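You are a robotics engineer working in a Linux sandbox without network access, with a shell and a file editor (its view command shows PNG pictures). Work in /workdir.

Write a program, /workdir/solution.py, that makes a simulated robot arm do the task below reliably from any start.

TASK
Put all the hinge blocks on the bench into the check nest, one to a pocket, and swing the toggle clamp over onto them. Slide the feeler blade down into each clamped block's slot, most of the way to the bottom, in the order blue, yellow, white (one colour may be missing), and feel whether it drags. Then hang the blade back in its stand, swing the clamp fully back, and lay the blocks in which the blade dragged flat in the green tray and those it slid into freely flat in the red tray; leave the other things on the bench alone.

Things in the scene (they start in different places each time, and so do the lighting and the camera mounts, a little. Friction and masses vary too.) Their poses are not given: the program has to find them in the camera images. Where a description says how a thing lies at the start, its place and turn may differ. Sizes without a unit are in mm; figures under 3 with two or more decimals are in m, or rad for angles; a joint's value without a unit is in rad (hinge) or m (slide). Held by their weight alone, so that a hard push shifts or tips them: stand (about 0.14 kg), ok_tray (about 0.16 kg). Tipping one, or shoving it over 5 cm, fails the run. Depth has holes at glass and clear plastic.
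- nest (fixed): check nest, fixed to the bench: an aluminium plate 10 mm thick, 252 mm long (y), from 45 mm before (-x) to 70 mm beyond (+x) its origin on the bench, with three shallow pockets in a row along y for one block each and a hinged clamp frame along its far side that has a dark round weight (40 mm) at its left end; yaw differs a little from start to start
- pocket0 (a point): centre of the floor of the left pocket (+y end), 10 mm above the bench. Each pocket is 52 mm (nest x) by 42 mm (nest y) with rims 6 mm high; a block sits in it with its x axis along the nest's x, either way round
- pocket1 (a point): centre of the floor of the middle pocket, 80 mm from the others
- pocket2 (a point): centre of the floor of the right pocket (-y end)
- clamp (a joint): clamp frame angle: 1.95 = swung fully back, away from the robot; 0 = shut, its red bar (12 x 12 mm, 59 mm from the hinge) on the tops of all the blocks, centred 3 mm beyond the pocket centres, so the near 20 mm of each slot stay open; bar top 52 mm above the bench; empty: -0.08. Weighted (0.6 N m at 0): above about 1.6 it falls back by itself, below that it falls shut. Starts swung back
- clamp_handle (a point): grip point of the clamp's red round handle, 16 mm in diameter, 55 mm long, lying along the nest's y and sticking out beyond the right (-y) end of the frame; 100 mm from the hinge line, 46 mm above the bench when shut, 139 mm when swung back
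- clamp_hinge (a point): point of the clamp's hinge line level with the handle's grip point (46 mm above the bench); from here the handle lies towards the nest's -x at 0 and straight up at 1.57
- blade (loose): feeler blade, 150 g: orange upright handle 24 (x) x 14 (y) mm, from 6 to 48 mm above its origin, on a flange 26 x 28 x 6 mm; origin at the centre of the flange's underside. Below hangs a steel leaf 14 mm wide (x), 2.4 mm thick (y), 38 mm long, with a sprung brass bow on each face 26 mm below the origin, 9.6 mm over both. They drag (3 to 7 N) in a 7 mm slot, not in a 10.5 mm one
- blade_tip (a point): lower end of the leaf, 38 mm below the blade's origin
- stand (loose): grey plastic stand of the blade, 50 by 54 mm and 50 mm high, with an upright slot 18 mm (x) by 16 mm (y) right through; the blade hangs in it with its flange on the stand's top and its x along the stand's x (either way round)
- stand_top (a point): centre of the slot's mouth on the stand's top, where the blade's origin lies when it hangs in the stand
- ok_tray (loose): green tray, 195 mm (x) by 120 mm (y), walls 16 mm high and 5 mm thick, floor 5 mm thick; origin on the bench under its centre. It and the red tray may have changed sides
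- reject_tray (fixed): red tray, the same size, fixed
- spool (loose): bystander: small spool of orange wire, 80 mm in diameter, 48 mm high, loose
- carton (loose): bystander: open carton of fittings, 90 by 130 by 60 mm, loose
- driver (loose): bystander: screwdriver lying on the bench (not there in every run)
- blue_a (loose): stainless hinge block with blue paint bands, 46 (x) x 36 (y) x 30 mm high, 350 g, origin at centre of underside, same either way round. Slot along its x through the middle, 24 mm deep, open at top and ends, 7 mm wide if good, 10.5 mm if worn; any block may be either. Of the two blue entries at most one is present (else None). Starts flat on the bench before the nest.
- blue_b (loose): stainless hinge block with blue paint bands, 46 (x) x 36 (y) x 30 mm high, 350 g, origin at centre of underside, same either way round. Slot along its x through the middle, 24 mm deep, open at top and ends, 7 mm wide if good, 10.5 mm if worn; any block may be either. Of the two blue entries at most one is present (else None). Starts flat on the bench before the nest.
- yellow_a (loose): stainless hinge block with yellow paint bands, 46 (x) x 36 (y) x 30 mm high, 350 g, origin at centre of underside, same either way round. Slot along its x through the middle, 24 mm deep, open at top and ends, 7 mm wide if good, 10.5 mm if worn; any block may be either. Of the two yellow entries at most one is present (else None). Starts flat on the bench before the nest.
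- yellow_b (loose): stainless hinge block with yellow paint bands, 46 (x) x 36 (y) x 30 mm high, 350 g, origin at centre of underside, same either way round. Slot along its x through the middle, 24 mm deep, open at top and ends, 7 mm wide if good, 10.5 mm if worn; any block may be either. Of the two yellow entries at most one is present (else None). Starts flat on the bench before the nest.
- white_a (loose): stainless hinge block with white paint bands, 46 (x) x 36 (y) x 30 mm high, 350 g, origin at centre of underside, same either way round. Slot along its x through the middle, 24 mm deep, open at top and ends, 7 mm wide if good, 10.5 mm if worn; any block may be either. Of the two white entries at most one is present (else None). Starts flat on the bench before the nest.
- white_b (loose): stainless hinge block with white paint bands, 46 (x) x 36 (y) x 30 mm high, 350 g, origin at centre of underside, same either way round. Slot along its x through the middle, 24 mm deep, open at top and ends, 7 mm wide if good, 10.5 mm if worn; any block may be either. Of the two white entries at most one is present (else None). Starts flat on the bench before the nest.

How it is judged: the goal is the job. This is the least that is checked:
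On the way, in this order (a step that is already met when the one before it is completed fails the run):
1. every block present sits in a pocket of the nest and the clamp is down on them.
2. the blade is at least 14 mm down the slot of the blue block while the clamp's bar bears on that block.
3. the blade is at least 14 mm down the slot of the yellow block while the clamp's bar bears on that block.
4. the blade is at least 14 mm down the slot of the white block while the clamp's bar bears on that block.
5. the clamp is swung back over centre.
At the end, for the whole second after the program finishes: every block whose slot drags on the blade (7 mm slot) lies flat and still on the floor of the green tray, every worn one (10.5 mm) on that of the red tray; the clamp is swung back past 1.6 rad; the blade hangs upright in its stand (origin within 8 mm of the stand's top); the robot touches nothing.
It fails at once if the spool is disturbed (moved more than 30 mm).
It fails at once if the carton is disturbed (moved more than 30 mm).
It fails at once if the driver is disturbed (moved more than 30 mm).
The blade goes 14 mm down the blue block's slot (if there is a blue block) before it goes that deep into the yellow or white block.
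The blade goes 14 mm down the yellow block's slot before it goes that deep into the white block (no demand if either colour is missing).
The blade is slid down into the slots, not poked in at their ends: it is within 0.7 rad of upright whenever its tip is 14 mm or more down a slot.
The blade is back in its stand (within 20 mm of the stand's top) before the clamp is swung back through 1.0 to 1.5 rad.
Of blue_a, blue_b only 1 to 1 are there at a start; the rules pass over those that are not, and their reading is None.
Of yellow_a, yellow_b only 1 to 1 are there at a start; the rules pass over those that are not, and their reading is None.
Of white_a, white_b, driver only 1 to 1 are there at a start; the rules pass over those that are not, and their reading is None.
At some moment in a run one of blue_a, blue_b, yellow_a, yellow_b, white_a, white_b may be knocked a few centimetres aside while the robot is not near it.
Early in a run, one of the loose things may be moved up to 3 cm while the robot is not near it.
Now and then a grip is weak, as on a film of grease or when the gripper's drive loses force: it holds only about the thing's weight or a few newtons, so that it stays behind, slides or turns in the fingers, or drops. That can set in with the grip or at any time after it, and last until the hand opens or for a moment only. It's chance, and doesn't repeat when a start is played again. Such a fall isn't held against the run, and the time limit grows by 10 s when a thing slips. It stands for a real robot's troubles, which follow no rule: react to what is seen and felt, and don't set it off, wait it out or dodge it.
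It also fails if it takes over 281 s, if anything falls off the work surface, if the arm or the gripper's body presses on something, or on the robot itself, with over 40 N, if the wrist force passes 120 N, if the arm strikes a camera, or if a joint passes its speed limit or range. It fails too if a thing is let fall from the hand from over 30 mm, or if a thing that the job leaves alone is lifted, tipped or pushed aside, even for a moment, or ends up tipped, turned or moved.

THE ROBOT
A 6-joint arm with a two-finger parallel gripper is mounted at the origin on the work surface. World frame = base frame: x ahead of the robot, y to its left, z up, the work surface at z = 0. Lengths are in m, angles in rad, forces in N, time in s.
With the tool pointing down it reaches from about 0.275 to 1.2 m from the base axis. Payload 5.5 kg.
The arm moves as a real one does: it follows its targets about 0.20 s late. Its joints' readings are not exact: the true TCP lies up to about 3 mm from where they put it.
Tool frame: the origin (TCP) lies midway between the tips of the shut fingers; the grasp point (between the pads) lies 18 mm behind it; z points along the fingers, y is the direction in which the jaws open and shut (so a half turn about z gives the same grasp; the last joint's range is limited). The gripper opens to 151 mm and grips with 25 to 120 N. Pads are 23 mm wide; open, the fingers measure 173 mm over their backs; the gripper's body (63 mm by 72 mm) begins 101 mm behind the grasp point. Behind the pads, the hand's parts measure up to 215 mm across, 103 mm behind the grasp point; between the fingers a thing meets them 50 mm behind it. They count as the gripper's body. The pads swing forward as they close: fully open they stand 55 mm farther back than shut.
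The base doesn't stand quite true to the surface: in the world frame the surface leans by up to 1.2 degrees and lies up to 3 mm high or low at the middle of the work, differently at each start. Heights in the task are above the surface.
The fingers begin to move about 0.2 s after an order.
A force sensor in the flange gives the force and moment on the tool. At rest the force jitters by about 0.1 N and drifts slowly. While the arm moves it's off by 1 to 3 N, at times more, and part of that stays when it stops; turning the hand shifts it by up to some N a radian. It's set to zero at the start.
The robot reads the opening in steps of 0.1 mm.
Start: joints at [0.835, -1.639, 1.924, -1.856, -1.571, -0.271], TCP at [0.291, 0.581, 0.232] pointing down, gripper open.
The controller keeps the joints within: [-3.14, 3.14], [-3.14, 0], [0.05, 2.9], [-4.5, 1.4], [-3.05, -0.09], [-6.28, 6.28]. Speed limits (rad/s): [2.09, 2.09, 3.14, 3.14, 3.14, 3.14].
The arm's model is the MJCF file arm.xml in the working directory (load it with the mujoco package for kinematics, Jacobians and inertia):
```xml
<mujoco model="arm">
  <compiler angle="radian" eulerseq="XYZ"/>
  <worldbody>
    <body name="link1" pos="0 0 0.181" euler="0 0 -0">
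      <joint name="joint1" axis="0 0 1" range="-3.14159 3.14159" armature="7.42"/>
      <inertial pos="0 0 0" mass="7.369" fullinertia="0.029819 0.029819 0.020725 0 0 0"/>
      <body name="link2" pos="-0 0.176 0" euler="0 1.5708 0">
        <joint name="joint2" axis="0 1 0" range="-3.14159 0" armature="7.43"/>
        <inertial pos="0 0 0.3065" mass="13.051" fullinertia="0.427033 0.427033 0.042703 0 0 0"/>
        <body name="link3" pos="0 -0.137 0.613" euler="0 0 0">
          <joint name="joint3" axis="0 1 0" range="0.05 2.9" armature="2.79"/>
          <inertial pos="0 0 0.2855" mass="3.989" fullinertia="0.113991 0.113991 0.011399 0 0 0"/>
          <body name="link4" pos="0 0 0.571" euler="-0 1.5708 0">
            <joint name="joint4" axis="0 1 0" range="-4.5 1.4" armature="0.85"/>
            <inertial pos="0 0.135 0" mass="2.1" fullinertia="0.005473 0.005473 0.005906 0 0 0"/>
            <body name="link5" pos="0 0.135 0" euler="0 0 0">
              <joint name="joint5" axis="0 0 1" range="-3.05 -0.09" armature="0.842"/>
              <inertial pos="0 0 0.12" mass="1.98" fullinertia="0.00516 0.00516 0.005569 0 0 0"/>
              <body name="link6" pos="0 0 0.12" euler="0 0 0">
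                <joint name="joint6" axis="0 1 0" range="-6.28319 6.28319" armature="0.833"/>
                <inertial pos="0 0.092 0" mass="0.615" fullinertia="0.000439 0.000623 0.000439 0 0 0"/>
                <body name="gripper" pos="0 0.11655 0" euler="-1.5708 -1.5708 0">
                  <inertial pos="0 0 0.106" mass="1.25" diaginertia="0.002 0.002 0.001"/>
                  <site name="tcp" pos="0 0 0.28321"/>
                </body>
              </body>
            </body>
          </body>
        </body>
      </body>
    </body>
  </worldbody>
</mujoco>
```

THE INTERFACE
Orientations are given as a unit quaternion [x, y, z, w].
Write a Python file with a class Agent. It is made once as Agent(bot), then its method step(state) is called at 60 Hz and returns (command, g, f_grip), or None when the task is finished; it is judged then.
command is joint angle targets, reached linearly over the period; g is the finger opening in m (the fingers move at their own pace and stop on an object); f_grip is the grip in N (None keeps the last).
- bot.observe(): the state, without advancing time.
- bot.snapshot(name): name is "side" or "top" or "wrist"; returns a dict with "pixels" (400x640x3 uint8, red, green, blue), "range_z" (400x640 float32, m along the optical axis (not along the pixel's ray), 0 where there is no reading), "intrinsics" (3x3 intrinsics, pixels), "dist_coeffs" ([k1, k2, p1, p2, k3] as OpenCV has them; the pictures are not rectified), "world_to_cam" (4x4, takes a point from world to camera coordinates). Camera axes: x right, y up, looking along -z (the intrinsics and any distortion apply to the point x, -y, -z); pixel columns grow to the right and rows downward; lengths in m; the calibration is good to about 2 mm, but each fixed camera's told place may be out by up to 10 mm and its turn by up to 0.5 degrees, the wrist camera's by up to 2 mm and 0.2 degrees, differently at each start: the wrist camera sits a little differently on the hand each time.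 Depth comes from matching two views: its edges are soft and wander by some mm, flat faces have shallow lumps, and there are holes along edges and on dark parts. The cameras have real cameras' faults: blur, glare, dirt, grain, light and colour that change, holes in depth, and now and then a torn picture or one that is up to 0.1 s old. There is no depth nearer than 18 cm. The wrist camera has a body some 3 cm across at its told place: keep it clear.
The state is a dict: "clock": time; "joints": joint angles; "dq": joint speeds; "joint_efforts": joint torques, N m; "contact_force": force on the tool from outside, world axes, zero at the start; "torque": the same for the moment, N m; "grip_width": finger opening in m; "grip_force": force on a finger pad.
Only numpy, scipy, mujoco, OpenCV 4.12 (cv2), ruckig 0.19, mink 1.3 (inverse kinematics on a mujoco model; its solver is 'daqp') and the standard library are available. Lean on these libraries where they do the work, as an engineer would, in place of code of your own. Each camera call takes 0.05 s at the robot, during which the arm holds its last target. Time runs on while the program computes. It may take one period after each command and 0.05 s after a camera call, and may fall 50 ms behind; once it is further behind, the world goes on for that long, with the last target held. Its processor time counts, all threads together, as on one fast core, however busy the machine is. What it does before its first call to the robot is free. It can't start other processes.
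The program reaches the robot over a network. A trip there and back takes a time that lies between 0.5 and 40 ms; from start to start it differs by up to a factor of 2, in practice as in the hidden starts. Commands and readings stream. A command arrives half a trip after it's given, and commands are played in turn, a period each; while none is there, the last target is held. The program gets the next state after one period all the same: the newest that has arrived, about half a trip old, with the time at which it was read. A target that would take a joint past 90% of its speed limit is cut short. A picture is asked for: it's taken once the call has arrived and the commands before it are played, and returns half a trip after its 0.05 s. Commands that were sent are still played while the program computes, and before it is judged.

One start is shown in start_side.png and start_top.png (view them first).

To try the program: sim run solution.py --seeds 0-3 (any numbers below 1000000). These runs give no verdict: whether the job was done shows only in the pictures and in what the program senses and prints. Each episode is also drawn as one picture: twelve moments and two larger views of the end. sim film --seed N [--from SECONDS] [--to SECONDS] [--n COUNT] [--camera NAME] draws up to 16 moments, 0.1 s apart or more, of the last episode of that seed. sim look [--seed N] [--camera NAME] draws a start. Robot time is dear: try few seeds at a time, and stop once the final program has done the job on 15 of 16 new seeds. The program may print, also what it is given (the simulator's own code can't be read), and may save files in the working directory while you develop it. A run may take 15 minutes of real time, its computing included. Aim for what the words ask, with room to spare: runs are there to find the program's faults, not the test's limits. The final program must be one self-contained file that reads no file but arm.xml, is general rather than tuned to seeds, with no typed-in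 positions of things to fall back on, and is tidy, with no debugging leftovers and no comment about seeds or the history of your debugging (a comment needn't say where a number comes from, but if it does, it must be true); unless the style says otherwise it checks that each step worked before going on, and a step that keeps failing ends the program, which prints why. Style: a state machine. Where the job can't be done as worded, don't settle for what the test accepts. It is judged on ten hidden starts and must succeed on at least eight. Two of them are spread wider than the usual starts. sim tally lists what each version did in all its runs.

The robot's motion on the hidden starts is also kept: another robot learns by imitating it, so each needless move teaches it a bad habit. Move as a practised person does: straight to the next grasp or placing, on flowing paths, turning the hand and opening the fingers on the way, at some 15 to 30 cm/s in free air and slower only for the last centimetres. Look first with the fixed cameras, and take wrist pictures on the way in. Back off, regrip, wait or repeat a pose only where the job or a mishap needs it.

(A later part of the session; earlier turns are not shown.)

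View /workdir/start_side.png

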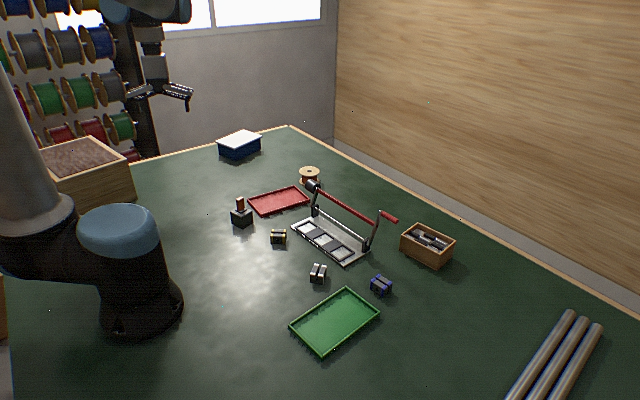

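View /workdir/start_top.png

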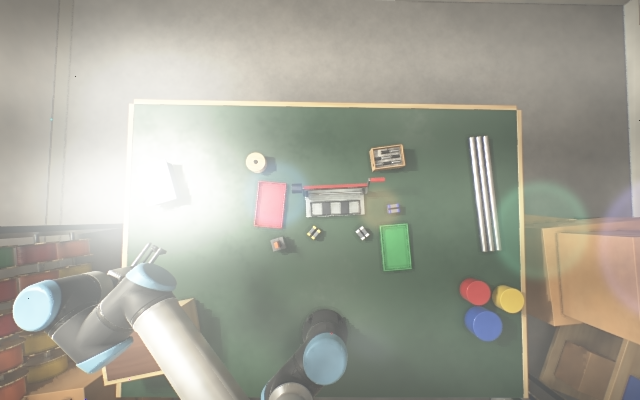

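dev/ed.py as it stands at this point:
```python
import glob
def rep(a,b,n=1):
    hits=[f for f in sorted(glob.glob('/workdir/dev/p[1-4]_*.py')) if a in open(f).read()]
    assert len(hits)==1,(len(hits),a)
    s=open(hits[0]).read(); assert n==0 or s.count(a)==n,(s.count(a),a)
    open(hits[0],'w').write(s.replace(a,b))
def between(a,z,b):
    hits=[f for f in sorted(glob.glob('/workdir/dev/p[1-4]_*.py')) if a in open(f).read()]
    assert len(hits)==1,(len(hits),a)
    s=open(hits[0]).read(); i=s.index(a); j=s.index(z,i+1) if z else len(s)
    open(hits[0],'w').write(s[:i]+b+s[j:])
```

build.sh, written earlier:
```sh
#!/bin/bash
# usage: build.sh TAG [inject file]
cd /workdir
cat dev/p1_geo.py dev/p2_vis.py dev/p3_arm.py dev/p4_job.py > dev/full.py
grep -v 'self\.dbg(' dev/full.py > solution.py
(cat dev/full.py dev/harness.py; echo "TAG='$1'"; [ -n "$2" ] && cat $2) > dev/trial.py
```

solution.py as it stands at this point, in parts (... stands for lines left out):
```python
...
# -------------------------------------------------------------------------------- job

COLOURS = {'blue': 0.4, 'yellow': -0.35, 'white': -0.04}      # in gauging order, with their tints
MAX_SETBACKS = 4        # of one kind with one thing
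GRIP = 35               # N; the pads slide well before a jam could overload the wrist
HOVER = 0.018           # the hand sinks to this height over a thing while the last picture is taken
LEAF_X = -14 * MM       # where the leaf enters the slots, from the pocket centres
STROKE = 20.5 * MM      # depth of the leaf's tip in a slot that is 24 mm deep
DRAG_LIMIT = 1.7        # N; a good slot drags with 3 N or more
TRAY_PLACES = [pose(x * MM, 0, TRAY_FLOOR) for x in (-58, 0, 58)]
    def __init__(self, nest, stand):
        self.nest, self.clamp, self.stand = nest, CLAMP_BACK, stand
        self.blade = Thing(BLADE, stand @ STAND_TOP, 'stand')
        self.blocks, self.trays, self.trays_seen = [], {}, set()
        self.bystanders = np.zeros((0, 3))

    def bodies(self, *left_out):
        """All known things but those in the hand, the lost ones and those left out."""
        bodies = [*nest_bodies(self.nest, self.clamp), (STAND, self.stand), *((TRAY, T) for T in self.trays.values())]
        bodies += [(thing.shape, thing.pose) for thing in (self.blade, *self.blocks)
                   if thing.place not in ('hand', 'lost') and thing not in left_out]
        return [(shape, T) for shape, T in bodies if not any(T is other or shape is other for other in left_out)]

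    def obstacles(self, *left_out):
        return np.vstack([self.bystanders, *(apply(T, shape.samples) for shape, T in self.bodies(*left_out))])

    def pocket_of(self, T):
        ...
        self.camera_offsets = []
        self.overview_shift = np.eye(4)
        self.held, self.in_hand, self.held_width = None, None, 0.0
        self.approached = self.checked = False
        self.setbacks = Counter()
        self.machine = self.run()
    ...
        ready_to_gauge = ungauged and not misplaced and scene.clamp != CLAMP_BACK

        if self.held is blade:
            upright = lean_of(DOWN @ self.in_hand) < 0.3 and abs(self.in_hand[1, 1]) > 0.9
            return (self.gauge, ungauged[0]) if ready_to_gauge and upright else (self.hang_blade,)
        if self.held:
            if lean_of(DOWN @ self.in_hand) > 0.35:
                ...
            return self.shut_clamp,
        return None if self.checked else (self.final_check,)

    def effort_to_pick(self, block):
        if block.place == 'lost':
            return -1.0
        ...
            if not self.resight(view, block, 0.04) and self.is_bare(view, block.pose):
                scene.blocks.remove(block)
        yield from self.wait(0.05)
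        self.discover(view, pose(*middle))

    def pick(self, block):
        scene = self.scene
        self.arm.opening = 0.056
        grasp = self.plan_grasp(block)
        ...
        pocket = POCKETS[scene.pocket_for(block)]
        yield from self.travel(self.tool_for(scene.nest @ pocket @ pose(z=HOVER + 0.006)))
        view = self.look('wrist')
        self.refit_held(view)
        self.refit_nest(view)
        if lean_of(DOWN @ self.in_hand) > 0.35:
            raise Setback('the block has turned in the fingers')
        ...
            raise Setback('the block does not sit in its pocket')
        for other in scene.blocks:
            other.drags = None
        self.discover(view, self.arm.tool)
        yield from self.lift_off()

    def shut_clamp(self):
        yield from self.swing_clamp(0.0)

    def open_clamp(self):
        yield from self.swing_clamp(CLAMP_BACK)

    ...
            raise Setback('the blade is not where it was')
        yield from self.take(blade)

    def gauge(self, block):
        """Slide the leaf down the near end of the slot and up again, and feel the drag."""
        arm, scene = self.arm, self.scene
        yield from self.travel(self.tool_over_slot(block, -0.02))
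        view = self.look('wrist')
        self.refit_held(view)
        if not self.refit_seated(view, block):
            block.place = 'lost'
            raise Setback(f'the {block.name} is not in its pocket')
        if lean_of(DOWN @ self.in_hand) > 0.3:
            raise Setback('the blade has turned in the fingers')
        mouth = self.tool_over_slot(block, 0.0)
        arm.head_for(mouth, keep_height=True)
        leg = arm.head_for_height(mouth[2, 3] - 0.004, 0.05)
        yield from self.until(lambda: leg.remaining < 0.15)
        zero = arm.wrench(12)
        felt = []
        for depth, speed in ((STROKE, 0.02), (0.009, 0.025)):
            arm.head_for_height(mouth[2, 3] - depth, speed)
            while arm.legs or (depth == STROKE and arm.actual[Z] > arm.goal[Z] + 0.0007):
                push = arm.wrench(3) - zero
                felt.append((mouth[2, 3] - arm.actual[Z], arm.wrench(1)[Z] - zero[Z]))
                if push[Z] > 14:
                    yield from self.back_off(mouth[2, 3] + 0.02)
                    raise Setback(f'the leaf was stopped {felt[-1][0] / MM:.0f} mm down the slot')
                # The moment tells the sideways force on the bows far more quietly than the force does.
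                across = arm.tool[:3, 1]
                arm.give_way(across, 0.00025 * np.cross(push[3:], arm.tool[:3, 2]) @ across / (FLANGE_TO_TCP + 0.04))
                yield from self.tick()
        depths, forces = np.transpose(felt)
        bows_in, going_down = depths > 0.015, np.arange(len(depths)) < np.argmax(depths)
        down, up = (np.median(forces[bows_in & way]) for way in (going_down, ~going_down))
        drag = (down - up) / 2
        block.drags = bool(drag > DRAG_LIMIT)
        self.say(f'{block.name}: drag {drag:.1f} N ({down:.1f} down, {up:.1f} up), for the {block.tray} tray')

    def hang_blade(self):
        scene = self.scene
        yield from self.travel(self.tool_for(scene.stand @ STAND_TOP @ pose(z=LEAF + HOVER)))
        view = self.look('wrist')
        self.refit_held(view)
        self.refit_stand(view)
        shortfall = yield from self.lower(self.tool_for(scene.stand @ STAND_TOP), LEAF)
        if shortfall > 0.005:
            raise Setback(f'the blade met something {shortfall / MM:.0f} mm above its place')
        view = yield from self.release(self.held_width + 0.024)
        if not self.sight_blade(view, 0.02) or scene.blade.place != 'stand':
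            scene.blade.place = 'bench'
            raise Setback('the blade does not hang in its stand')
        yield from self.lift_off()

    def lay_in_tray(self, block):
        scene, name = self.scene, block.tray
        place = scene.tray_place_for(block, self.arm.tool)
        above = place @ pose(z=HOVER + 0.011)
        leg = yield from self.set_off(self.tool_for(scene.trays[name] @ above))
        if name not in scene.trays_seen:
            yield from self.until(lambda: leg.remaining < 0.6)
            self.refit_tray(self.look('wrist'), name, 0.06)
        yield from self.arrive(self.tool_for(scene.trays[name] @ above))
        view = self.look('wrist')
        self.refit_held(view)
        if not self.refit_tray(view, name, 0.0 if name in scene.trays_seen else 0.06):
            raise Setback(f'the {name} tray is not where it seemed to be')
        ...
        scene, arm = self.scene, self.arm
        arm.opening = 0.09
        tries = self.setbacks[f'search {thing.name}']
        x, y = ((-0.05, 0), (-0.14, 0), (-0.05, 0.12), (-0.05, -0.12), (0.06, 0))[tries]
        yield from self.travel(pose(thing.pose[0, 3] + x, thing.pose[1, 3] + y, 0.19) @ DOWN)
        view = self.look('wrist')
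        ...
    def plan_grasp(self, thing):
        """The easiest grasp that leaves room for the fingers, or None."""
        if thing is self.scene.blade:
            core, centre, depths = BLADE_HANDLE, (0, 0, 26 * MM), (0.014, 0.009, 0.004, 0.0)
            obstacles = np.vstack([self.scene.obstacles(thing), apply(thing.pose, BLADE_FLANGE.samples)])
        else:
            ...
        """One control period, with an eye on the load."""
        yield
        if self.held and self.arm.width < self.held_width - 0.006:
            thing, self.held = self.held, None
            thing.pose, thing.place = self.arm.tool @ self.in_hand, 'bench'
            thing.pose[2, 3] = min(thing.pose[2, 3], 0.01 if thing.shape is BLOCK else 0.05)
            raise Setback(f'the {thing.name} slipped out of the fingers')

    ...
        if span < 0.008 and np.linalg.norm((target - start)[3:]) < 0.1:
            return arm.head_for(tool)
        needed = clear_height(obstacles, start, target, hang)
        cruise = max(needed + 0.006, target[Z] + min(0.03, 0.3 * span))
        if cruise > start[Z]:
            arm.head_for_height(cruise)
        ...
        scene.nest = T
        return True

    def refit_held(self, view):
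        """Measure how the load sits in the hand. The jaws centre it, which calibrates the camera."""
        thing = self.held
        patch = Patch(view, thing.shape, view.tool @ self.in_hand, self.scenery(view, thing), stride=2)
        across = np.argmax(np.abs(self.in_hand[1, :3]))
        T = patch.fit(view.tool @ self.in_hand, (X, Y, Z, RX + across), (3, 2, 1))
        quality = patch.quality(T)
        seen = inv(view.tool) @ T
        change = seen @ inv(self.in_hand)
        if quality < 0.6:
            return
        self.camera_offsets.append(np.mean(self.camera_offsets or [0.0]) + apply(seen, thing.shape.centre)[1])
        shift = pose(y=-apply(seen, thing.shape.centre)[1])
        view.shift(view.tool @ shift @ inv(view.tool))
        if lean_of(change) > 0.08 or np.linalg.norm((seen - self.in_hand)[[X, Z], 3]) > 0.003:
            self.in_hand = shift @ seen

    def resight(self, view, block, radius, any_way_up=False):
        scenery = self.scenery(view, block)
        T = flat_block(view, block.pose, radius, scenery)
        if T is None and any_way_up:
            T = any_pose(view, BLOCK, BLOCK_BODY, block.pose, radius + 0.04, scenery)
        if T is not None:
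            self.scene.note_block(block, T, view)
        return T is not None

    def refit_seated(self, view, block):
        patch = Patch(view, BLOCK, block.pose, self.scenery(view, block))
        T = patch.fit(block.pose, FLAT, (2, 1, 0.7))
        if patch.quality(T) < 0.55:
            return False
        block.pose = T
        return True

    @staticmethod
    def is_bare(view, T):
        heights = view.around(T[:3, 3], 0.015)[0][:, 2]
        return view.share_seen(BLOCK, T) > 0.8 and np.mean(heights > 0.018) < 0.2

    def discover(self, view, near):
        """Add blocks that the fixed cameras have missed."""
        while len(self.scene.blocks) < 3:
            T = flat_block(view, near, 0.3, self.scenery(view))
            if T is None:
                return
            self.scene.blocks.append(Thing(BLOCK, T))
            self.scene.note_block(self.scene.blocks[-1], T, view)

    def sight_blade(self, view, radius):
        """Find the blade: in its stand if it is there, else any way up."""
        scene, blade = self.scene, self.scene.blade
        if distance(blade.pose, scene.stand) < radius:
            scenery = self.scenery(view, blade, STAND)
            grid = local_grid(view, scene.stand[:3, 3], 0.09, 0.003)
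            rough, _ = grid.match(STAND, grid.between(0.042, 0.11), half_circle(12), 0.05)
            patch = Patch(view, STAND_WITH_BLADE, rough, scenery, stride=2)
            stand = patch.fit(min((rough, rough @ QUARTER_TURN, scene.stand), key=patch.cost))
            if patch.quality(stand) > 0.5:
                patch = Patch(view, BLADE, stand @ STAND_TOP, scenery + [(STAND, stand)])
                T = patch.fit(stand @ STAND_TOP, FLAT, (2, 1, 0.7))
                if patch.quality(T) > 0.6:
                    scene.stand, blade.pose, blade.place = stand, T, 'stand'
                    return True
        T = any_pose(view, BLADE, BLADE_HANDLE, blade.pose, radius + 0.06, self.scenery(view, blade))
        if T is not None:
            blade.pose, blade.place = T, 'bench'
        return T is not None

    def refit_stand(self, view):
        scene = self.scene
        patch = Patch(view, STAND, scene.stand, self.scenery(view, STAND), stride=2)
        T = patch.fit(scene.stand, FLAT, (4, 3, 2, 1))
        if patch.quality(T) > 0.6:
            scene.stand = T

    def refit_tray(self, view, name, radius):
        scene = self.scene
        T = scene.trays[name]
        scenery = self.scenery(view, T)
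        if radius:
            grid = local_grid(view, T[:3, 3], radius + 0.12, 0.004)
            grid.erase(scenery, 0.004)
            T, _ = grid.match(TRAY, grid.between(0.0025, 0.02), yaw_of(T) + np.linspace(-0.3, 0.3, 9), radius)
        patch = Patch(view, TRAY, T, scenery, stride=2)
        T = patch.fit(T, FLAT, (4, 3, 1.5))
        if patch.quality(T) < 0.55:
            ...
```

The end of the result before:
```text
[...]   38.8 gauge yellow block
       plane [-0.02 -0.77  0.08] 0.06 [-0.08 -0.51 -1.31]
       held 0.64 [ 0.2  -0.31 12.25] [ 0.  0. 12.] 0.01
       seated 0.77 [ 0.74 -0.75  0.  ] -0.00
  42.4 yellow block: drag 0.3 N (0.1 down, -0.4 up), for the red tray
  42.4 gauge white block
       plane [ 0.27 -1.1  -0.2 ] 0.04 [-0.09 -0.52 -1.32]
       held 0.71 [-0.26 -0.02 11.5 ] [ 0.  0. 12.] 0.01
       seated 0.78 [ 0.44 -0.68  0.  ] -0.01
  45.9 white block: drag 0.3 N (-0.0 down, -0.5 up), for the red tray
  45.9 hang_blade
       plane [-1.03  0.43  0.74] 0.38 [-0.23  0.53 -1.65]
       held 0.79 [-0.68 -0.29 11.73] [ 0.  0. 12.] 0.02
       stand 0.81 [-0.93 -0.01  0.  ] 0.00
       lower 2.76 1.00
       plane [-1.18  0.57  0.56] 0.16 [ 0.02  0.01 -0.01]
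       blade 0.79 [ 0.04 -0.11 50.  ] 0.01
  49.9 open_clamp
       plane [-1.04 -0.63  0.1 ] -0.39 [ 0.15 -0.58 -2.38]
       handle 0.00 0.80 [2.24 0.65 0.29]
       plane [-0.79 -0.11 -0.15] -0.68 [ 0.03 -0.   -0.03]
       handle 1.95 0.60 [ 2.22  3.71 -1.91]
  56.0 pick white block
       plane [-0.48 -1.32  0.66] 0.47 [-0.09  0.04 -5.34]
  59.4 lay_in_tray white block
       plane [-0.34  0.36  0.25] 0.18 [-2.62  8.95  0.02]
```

```bash
cd /workdir; export OPENBLAS_NUM_THREADS=1; wc -l solution.py; python dev/an.py b_2900 l | sed -n 14,24p; python dev/an.py b_2900 s 13 15 16 19;python dev/an.py b_5850 c 9 20; cp pics/b.png pics/c.png; python dev/an.py b_2900 c 18 50
```

View /workdir/pics/a.png

View /workdir/pics/c.png

View /workdir/pics/b.png

```text
1565 solution.py
13 wrist 19.9 shut_clamp
14 wrist 23.4 shut_clamp
15 wrist 25.9 take_blade
16 wrist 29.5 gauge blue block
17 wrist 33.0 gauge yellow block
18 wrist 36.9 gauge white block
19 wrist 40.9 hang_blade
20 wrist 43.0 hang_blade
21 wrist 45.5 open_clamp
22 wrist 49.0 open_clamp
23 wrist 51.4 pick yellow block
```

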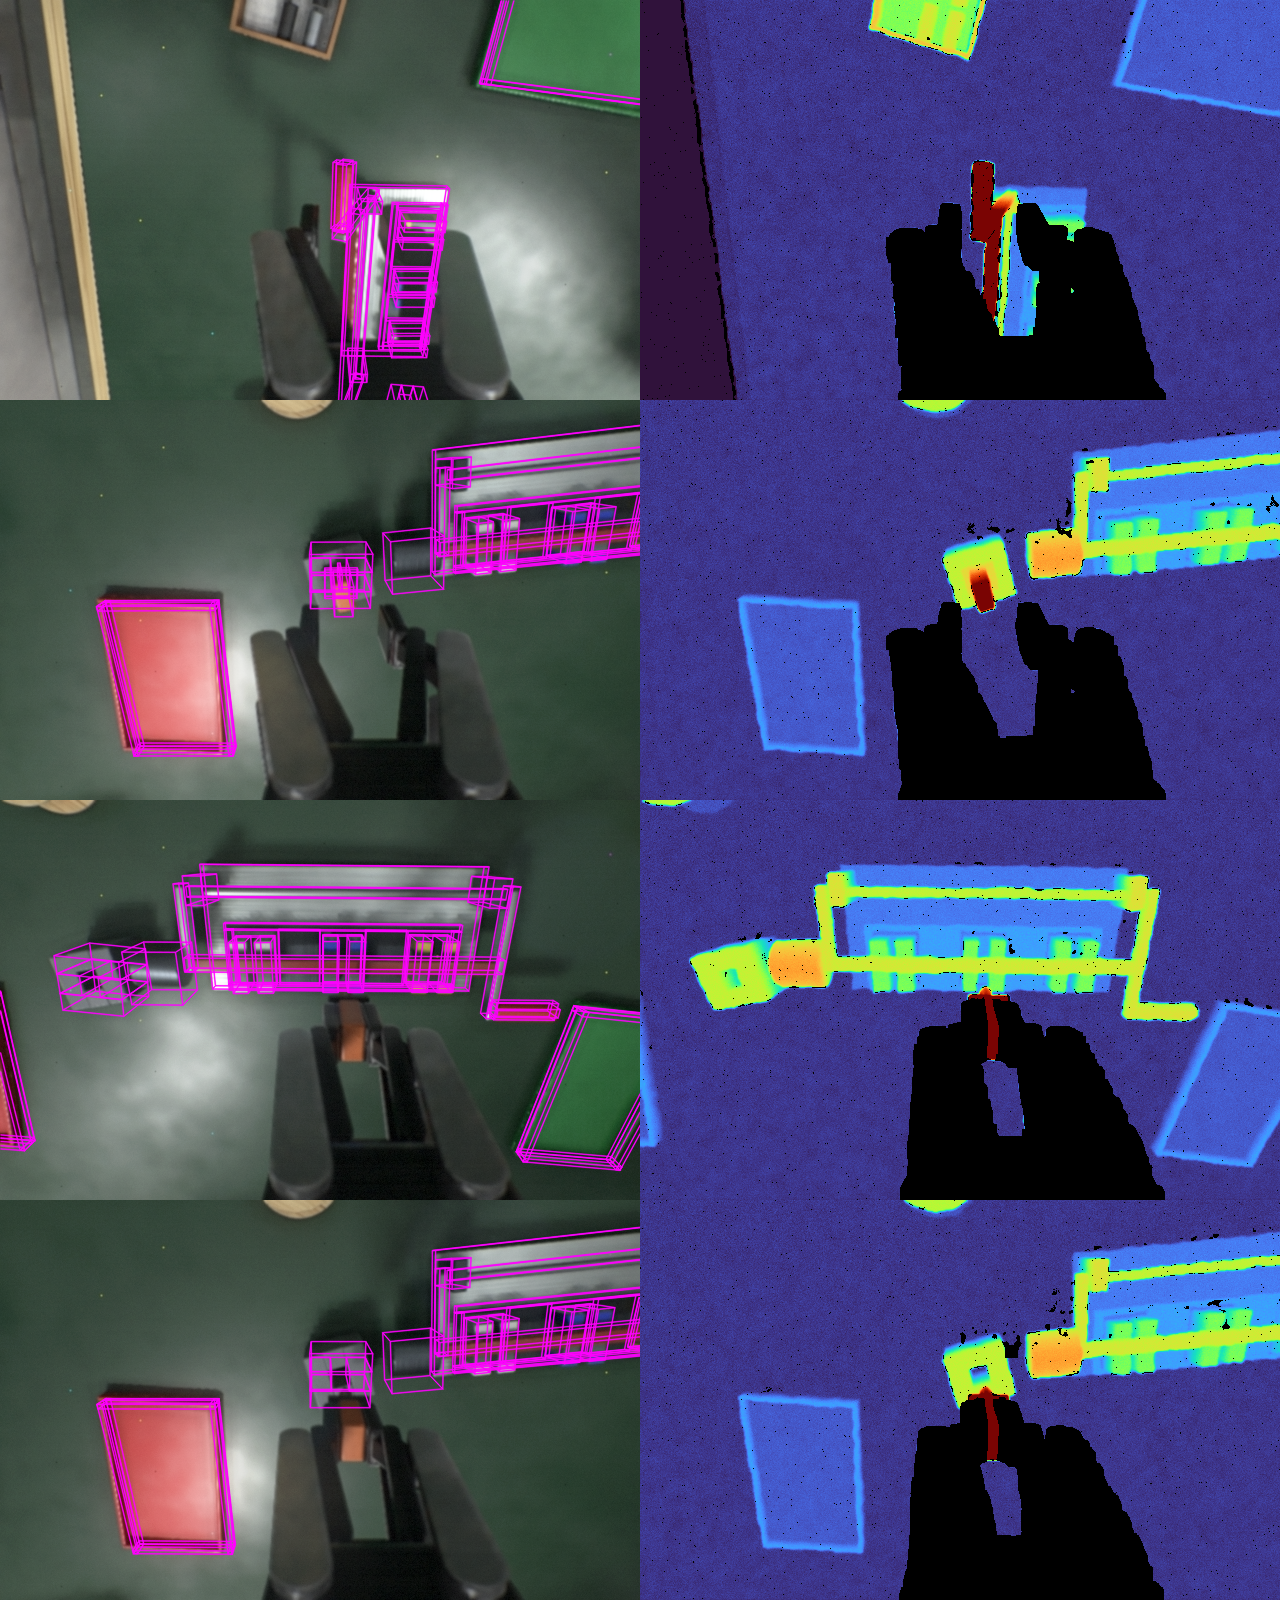

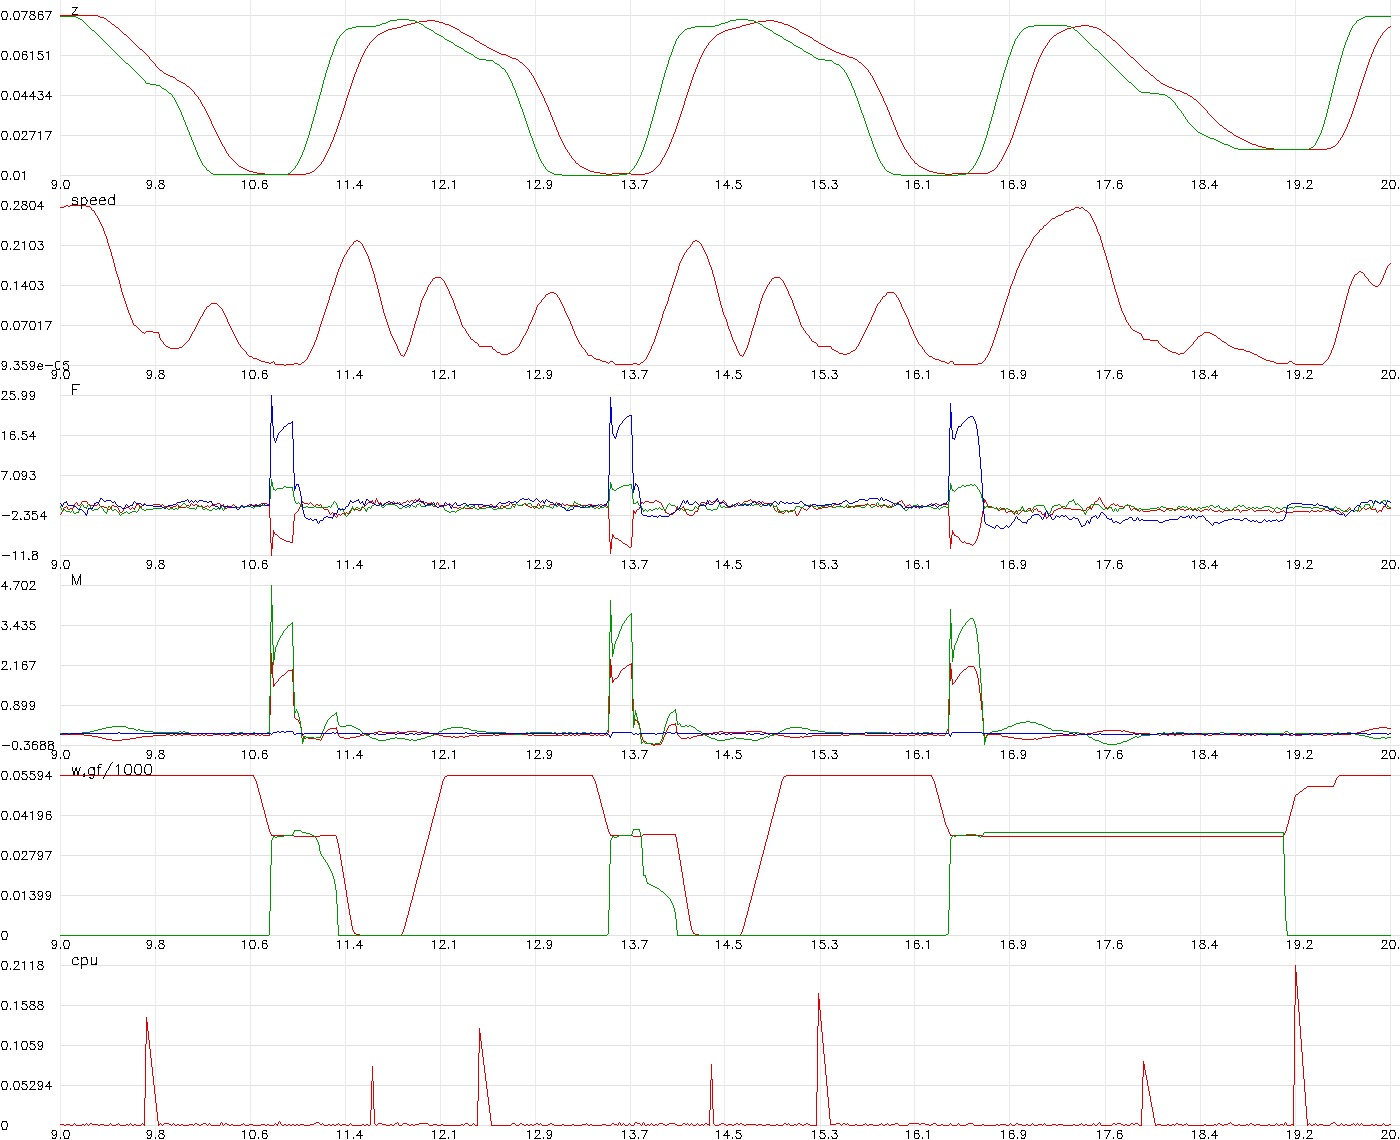

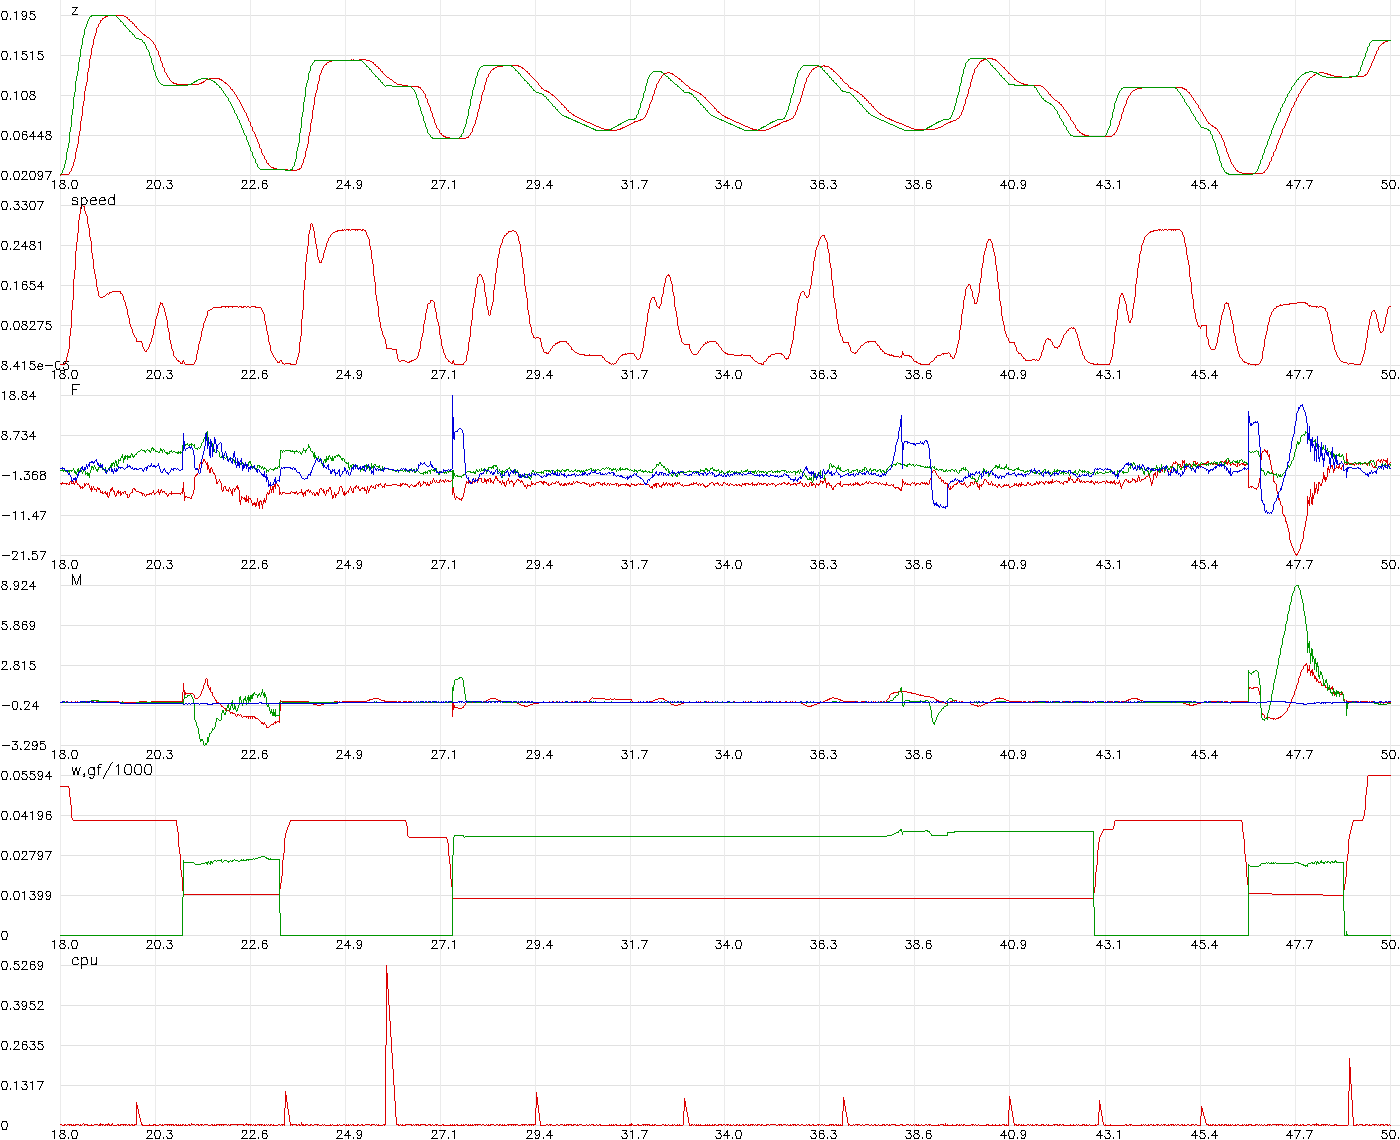

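```bash
cd /workdir/dev; wc -l p?_*.py; grep -h '^ *def \|^class ' p?_*.py | sort | uniq -d; python - <<'E'
from ed import *
# trays as things
rep('''        self.blocks, self.trays, self.trays_seen = [], {}, set()''','''        self.blocks, self.trays = [], {}
        self.seen_close = set()''')
between('    def bodies(','    def obstacles','''    def bodies(self, *left_out):
        """All things as (shape, pose), but for those in the hand, lost, or left out by shape or by name."""
        bodies = [*nest_bodies(self.nest, self.clamp), (STAND, self.stand)]
        bodies += [(TRAY, T) for name, T in self.trays.items() if name not in left_out]
        bodies += [(thing.shape, thing.pose) for thing in (self.blade, *self.blocks)
                   if thing.place not in ('hand', 'lost') and thing not in left_out]
        return [body for body in bodies if body[0] not in left_out]

''')
rep("scene.trays_seen","scene.seen_close",0)
rep("scenery = self.scenery(view, T)","scenery = self.scenery(view, name)")
between('    def sight_blade(','    def refit_stand','''    def sight_blade(self, view, radius):
        """Find the blade: in its stand if it is there, else any way up."""
        blade = self.scene.blade
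        if distance(blade.pose, self.scene.stand) < radius and self.sight_blade_in_stand(view):
            return True
        T = any_pose(view, BLADE, BLADE_HANDLE, blade.pose, radius + 0.06, self.scenery(view, blade))
        if T is not None:
            blade.pose, blade.place = T, 'bench'
        return T is not None

    def sight_blade_in_stand(self, view):
        scene, blade = self.scene, self.scene.blade
        scenery = self.scenery(view, blade, STAND)
        grid = local_grid(view, scene.stand[:3, 3], 0.09, 0.003)
        grid.erase(scenery, 0.002)
        rough, _ = grid.match(STAND, grid.between(0.042, 0.11), half_circle(12)[:6], 0.05)
        patch = Patch(view, STAND_WITH_BLADE, rough, scenery, margin=0.015, stride=2)
        guesses = [patch.fit(T, FLAT, (4, 3, 2)) for T in (rough, rough @ QUARTER_TURN)]
        stand = patch.fit(min(guesses, key=patch.cost), FLAT, (2, 1))
        if patch.quality(stand) < 0.5:
            return False
        patch = Patch(view, BLADE, stand @ STAND_TOP, scenery + [(STAND, stand)])
        T = patch.fit(stand @ STAND_TOP, FLAT, (2, 1, 0.7))
        self.dbg('blade', patch.quality(T), (inv(stand) @ T)[:3, 3] / MM, yaw_of(inv(stand) @ T))
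        if patch.quality(T) < 0.55:
            return False
        scene.stand, blade.pose, blade.place = stand, T, 'stand'
        scene.seen_close.add('stand')
        return True

    def glance_at_stand(self, view):
        """Note how the stand is turned, so that the hand can turn to suit on its way there."""
        if 'stand' not in self.scene.seen_close and view.share_seen(STAND_WITH_BLADE, self.scene.stand) > 0.8:
            self.sight_blade_in_stand(view)

''')
rep('''        self.discover(view, pose(*middle))
''','''        self.discover(view, pose(*middle))
        yield from self.wait(0.05)
        self.glance_at_stand(view)
''')
rep('''        self.discover(view, self.arm.tool)
        yield from self.lift_off()
''','''        yield from self.lift_off()
        yield from self.wait(0.05)
        self.discover(view, self.arm.tool)
        yield from self.wait(0.05)
        self.glance_at_stand(view)
''')
between('    def refit_held(','    def resight','''    def refit_held(self, view):
        """Measure how the load sits in the hand; returns whether it has shifted there.

        The jaws centre the load, so its place across them calibrates the camera.
        """
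        thing, expected = self.held, view.tool @ self.in_hand
        scenery = self.scenery(view, thing)
        freedoms = (X, Y, Z, RX + np.argmax(np.abs(self.in_hand[1, :3])))
        patch = Patch(view, thing.shape, expected, scenery, stride=2)
        T = patch.fit(expected, freedoms, (3, 2, 1))
        if patch.quality(T) < 0.55 or lean_of(inv(expected) @ T) > 0.1:
            patch = Patch(view, thing.shape, expected, scenery, margin=0.03, stride=2)
            pivot = pose(z=-0.012)
            guesses = [view.tool @ pivot @ pose(z=slide) @ turn([0, pitch, 0]) @ inv(pivot) @ self.in_hand
                       for slide in np.arange(0, 0.031, 0.006) for pitch in np.arange(-0.75, 0.8, 0.15)]
            guesses = [T, *sorted(guesses, key=patch.cost)[:3]]
            T = min((patch.fit(guess, freedoms) for guess in guesses), key=patch.cost)
        seen = inv(view.tool) @ T
        off_centre = apply(seen, thing.shape.centre)[1]
        seen = pose(y=-off_centre) @ seen
        turned = np.linalg.norm(Rotation.from_matrix((seen @ inv(self.in_hand))[:3, :3]).as_rotvec())
        slid = np.linalg.norm((seen - self.in_hand)[:3, 3])
        self.dbg('held', patch.quality(T), off_centre / MM, seen[:3, 3] / MM, self.in_hand[:3, 3] / MM, turned)
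        if patch.quality(T) < 0.4:
            return False
        if turned > 0.08 or slid > 0.0028:
            self.in_hand = seen
            return True
        if thing.shape is BLOCK:
            self.camera_offsets.append(np.mean(self.camera_offsets or [0.0]) + off_centre)
            view.shift(view.tool @ pose(y=-off_centre) @ inv(view.tool))
        return False

    def check_blade(self, view):
        """A gauging counts only if the blade has kept its place in the fingers since."""
        if self.refit_held(view) and self.last_gauged:
            self.doubt_last_gauging()
            raise Setback('the blade has shifted in the fingers')
        self.last_gauged = None

    def doubt_last_gauging(self):
        if self.last_gauged:
            self.last_gauged.drags, self.last_gauged = None, None

''')
rep("        self.approached = self.checked = False","        self.last_gauged = None\n        self.approached = self.checked = False")
rep('''            thing, self.held = self.held, None
''','''            thing, self.held = self.held, None
            self.doubt_last_gauging()
''')
between('    def gauge(','    def hang_blade','''    def gauge(self, block):
        """Slide the leaf down the near end of the slot and up again, and feel the drag."""
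        arm = self.arm
        yield from self.travel(self.tool_over_slot(block, -HOVER))
        view = self.look('wrist')
        self.check_blade(view)
        if not self.blade_is_straight():
            raise Setback('the blade has turned in the fingers')
        for other in self.scene.blocks:
            needed = other is block or all(b.drags is None for b in self.scene.blocks)
            if needed and not self.refit_seated(view, other):
                other.place = 'lost'
                raise Setback(f'the {other.name} is not in its pocket')
        mouth = self.tool_over_slot(block, 0.0)
        arm.head_for(mouth, keep_height=True)
        arm.head_for_height(mouth[2, 3] - 0.004, 0.06)
        yield from self.until(lambda: arm.remaining < 0.17)
        zero = arm.wrench(12)
        down = yield from self.stroke(mouth[2, 3], STROKE, zero, lambda depth: depth > STROKE - 0.001)
        up = yield from self.stroke(mouth[2, 3], 0.002, zero, lambda depth: depth < BOWS_IN)
        drag = (down - up) / 2
        block.drags, self.last_gauged = bool(drag > DRAG_LIMIT), block
        self.say(f'{block.name}: drag {drag:.1f} N, for the {block.tray} tray')

    def stroke(self, mouth, depth, zero, done):
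        """Move the leaf's tip to a depth, centring it by feel; returns the upward force on the bows."""
        arm, forces = self.arm, []
        arm.head_for_height(mouth - depth, 0.025)
        for _ in range(round(3 / DT)):
            push, reached = arm.wrench(2) - zero, mouth - arm.actual[Z]
            if reached > BOWS_IN:
                forces.append(push[Z])
            if done(reached) and forces:
                return np.median(forces)
            if push[Z] > 28:
                break
            # The moment tells the sideways force far more quietly than the force itself does.
            across = arm.tool[:3, 1]
            arm.give_way(across, 0.00025 * np.cross(push[3:], arm.tool[:3, 2]) @ across / (FLANGE_TO_TCP + 0.04))
            yield from self.tick()
        yield from self.back_off(mouth + HOVER)
        raise Setback(f'the leaf was stopped {reached / MM:.0f} mm down the slot')

''')
rep('''            upright = lean_of(DOWN @ self.in_hand) < 0.3 and abs(self.in_hand[1, 1]) > 0.9
            return (self.gauge, ungauged[0]) if ready_to_gauge and upright else (self.hang_blade,)''','''            return (self.gauge, ungauged[0]) if ready_to_gauge and self.blade_is_straight() else (self.hang_blade,)''')
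rep('''    def effort_to_pick(''','''    def blade_is_straight(self):
        """Whether the blade is held well enough to gauge with; if not, it is hung up and taken anew."""
        return lean_of(DOWN @ self.in_hand) < 0.15 and abs(self.in_hand[1, 1]) > 0.9 and self.in_hand[2, 3] < 0.028

    def effort_to_pick(''')
rep('''        self.refit_held(view)
        self.refit_stand(view)''','''        self.check_blade(view)
        self.refit_stand(view)''')
rep("STROKE = 20.5 * MM      #","BOWS_IN = 15.5 * MM     # depth of the leaf's tip from which the bows are well inside\nSTROKE = 21 * MM        #")
rep("(0.014, 0.009, 0.004, 0.0)","(0.016, 0.010, 0.005, 0.0)")
rep("target[Z] + min(0.03, 0.3 * span))","target[Z] + min(0.03, 0.18 * span))")
rep("MAX_SETBACKS = 4 ","MAX_SETBACKS = 5 ")
rep("(-0.05, -0.12), (0.06, 0))","(-0.05, -0.12), (0.06, 0), (-0.1, 0.05))")
E
cd ..; dev/build.sh c; sim run dev/trial.py --seeds 0,1,3,4 | grep -v '^ *[0-9.]* s '; tail -n 200 data/c_*.txt | grep -v 'plane\|lower'
```

```text
  166 p1_geo.py
  376 p2_vis.py
  158 p3_arm.py
  873 p4_job.py
 1573 total
    def erase(self, bodies, margin):
    def remaining(self):
seed 0: stopped at 76.15 s: the program stopped with an error, or used up its computing time (76.15 s, 0.07 s of it while the program computed)
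  peaks (forces smoothed over 0.04 s; joint_speed as a share of its limit): {'wrist_N': 60.53, 'joint_speed': 0.65}
  printed:
    Traceback (most recent call last):
      File "/workdir/dev/trial.py", line 1666, in step
        pickle.dump((s.bot.shots,s.log,s.lines),open('/workdir/data/%s.pk'%key,'wb')); print('log',key)
        ~~~~~~~~~~~^^^^^^^^^^^^^^^^^^^^^^^^^^^^^^^^^^^^^^^^^^^^^^^^^^^^^^^^^^^^^^^^^^
    OSError: [Errno 27] File too large
seed 1: ran (72.08 s, 0.21 s of it while the program computed)
  peaks (forces smoothed over 0.04 s; joint_speed as a share of its limit): {'wrist_N': 28.76, 'joint_speed': 0.61}
  printed:
    log c_2900
seed 3: ran (71.65 s)
  peaks (forces smoothed over 0.04 s; joint_speed as a share of its limit): {'wrist_N': 27.57, 'joint_speed': 0.76}
  printed:
    log c_2808
seed 4: ran (58.28 s, 0.32 s of it while the program computed)
  peaks (forces smoothed over 0.04 s; joint_speed as a share of its limit): {'wrist_N': 26.29, 'joint_speed': 0.65}
  printed:
    log c_9068
seed 0 drawn, picture: /workdir/pics/film_17_0.png
seed 1 drawn, picture: /workdir/pics/film_17_1.png
seed 3 drawn, picture: /workdir/pics/film_17_3.png
seed 4 drawn, picture: /workdir/pics/film_17_4.png
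4 run
==> data/c_2808.txt <==
   0.0 survey
   0.3 approach
       blade 0.71 [ 0.46 -0.06 50.  ] 0.07
   2.6 pick yellow block
   4.7 seat yellow block
       held 0.75 -0.40 [0.37 0.   8.71] [ 0.  0. 10.] 0.05
   7.5 pick blue block
  10.3 seat blue block
       held 0.74 -0.09 [-0.26 -0.   10.21] [ 0.  0. 10.] 0.05
  13.2 pick white block
  15.8 seat white block
       held 0.77 0.04 [0.64 0.   8.91] [ 0. -0. 10.] 0.03
  19.4 shut_clamp
       handle 1.95 0.67 [ 0.28  0.01 -1.2 ]
       handle 0.00 0.77 [-0.15 -0.74 -0.7 ]
  25.0 take_blade
       blade 0.82 [ 0.17  0.1  50.  ] -0.02
  28.6 gauge blue block
       held 0.61 0.10 [-0.05  0.    9.  ] [ 0.  0. 10.] 0.02
       seated 0.76 [ 2.41 -0.27 -0.  ] -0.01
       seated 0.78 [ 1.11 -0.64  0.  ] 0.02
       seated 0.76 [ 0.52 -0.17  0.  ] 0.00
  32.5 blue block: drag 0.1 N, for the red tray
  32.5 gauge yellow block
       held 0.70 0.68 [ 0.13  0.   10.72] [ 0.  0. 10.] 0.01
       seated 0.74 [-0.79  0.27  0.  ] 0.02
  35.9 yellow block: drag 4.7 N, for the green tray
  35.9 gauge white block
       held 0.70 0.41 [ 0.01  0.   10.58] [ 0.  0. 10.] 0.01
       seated 0.75 [-1.73  0.3   0.  ] 0.03
  39.2 white block: drag 4.7 N, for the green tray
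  39.2 hang_blade
       held 0.59 0.67 [0.25 0.   9.35] [ 0.  0. 10.] 0.01
       stand 0.77 [-0.55 -0.29  0.  ] 0.00
       blade 0.80 [ 0.04  0.18 50.  ] 0.03
  42.5 open_clamp
       handle 0.00 0.78 [ 0.25 -0.46 -0.42]
       handle 1.95 0.68 [-0.34 -0.33 -1.33]
  48.3 pick blue block
  51.8 lay_in_tray blue block
       tray 0.74 [ 3.28 -3.72  0.  ] 0.07
       held 0.76 0.22 [ 0.08  0.   10.66] [ 0.  0. 10.] 0.01
       tray 0.85 [1.04 2.16 0.  ] -0.04
  55.6 pick yellow block
  59.5 lay_in_tray yellow block
       tray 0.87 [ 6.15 -4.41  0.  ] 0.04
       held 0.75 -0.09 [0.44 0.   8.83] [-0.  0. 10.] 0.04
       tray 0.85 [-2.36  0.29  0.  ] 0.00
  63.2 pick white block
  66.3 lay_in_tray white block
       held 0.75 -0.04 [0.04 0.   9.13] [ 0.  0. 10.] 0.03
       tray 0.85 [-0.21 -0.46  0.  ] 0.00
  69.5 final_check
  70.2 finished: white block in the green tray, yellow block in the green tray, blue block in the red tray
==> data/c_2900.txt <==
   0.0 survey
   0.3 approach
       blade 0.82 [-0.17  0.21 50.  ] -0.01
   2.1 pick white block
   4.3 seat white block
       held 0.74 -1.61 [-0.48  0.    9.28] [ 0.  0. 10.] 0.05
   7.2 pick blue block
   9.6 seat blue block
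       held 0.82 -0.13 [-0.04  0.   10.64] [ 0.  0. 10.] 0.01
  12.4 pick yellow block
  15.1 seat yellow block
       held 0.79 0.03 [ 0.2  -0.   10.13] [ 0. -0. 10.] 0.01
  18.2 shut_clamp
       handle 1.95 0.58 [ 1.16  1.7  -1.86]
       handle 0.00 0.77 [ 1.24  0.39 -0.52]
  23.7 take_blade
       blade 0.72 [ 0.44 -0.   50.  ] 0.02
  27.4 gauge blue block
       held 0.72 0.34 [-0.33  0.   10.79] [ 0. -0. 10.] 0.02
       seated 0.82 [ 0.81 -0.58  0.  ] -0.00
       seated 0.82 [-0.47  0.11  0.  ] -0.02
       seated 0.76 [ 0.48 -0.14  0.  ] -0.02
  31.2 blue block: drag 0.1 N, for the red tray
  31.2 gauge yellow block
       held 0.74 -0.00 [-0.86 -0.   10.91] [ 0. -0. 10.] 0.02
       seated 0.78 [ 0.61 -0.31  0.  ] -0.01
  34.5 yellow block: drag 0.1 N, for the red tray
  34.5 gauge white block
       held 0.64 -0.32 [ 0.13  0.   10.95] [ 0. -0. 10.] 0.02
       seated 0.76 [-0.47  0.41  0.  ] 0.01
  38.1 white block: drag 4.9 N, for the green tray
  38.1 hang_blade
       held 0.64 -0.42 [-0.05  0.   10.65] [ 0. -0. 10.] 0.02
       stand 0.78 [0.01 0.13 0.  ] -0.01
       blade 0.75 [ 0.05  0.26 50.  ] 0.02
  41.4 open_clamp
       handle 0.00 0.78 [ 1.49 -1.26 -0.46]
       handle 1.95 0.60 [ 2.18 -0.57 -1.88]
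  47.5 pick yellow block
  50.9 lay_in_tray yellow block
       tray 0.87 [4.93 4.42 0.  ] -0.07
       held 0.80 0.01 [-0.08  0.   10.45] [ 0.  0. 10.] 0.01
       tray 0.83 [-2.19 -0.44  0.  ] 0.00
  55.1 pick white block
  58.7 lay_in_tray white block
       tray 0.65 [6.24 0.52 0.  ] -0.07
       held 0.76 -0.09 [0.33 0.   9.28] [ 0.  0. 10.] 0.01
       tray 0.87 [0.88 4.53 0.  ] 0.02
  62.5 pick blue block
  65.7 lay_in_tray blue block
       held 0.75 -0.06 [0.04 0.   9.68] [ 0. -0. 10.] 0.04
       tray 0.84 [-0.21 -0.4   0.  ] -0.00
  69.9 final_check
  70.6 finished: white block in the green tray, yellow block in the red tray, blue block in the red tray
==> data/c_9068.txt <==
   0.0 survey
   0.4 approach
       blade 0.84 [-0.28  0.13 50.  ] -0.01
   2.7 pick blue block
   5.3 seat blue block
       held 0.79 -0.13 [-0.41  0.   11.4 ] [-0. -0. 10.] 0.03
   8.3 pick yellow block
  11.0 seat yellow block
       held 0.74 -0.58 [0.46 0.   8.95] [ 0.  0. 10.] 0.04
  13.9 shut_clamp
       handle 1.95 0.61 [ 0.41  0.92 -2.1 ]
       handle 0.00 0.79 [-0.69  0.58 -0.38]
  19.3 take_blade
       blade 0.73 [ 0.7  -0.15 50.  ] -0.01
  23.4 gauge blue block
       held 0.67 0.02 [ 0.04  0.   10.57] [ 0.  0. 10.] 0.01
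       seated 0.82 [-0.53  0.33  0.  ] -0.02
       seated 0.77 [ 0.43 -0.65  0.  ] -0.00
  27.3 blue block: drag 0.1 N, for the red tray
  27.3 gauge yellow block
       held 0.65 -0.44 [-0.08  0.   10.3 ] [ 0.  0. 10.] 0.02
       seated 0.80 [ 0.69 -0.49  0.  ] -0.01
  30.7 yellow block: drag 5.2 N, for the green tray
  30.7 hang_blade
       held 0.75 0.89 [-1.12 -0.   10.78] [ 0.  0. 10.] 0.02
       stand 0.79 [-0.49 -0.27  0.  ] -0.03
       blade 0.82 [-0.23 -0.03 50.  ] 0.05
  34.7 open_clamp
       handle 0.00 0.80 [-0.47  1.72 -0.08]
       handle 1.95 0.68 [ 0.37  0.82 -1.4 ]
  41.0 pick yellow block
  44.5 lay_in_tray yellow block
       tray 0.58 [18.4  -8.48  0.  ] -0.05
       held 0.77 -0.14 [0.36 0.   9.17] [ 0. -0. 10.] 0.02
       tray 0.61 [-2.07 -1.13 -0.  ] -0.01
  48.7 pick blue block
  52.3 lay_in_tray blue block
       tray 0.78 [ 0.8  -1.75  0.  ] 0.08
       held 0.78 0.10 [ 0.13  0.   13.3 ] [ 0.  0. 10.] 0.03
       tray 0.85 [0.75 1.59 0.  ] 0.01
  56.0 final_check
  56.7 finished: yellow block in the green tray, blue block in the red tray
```

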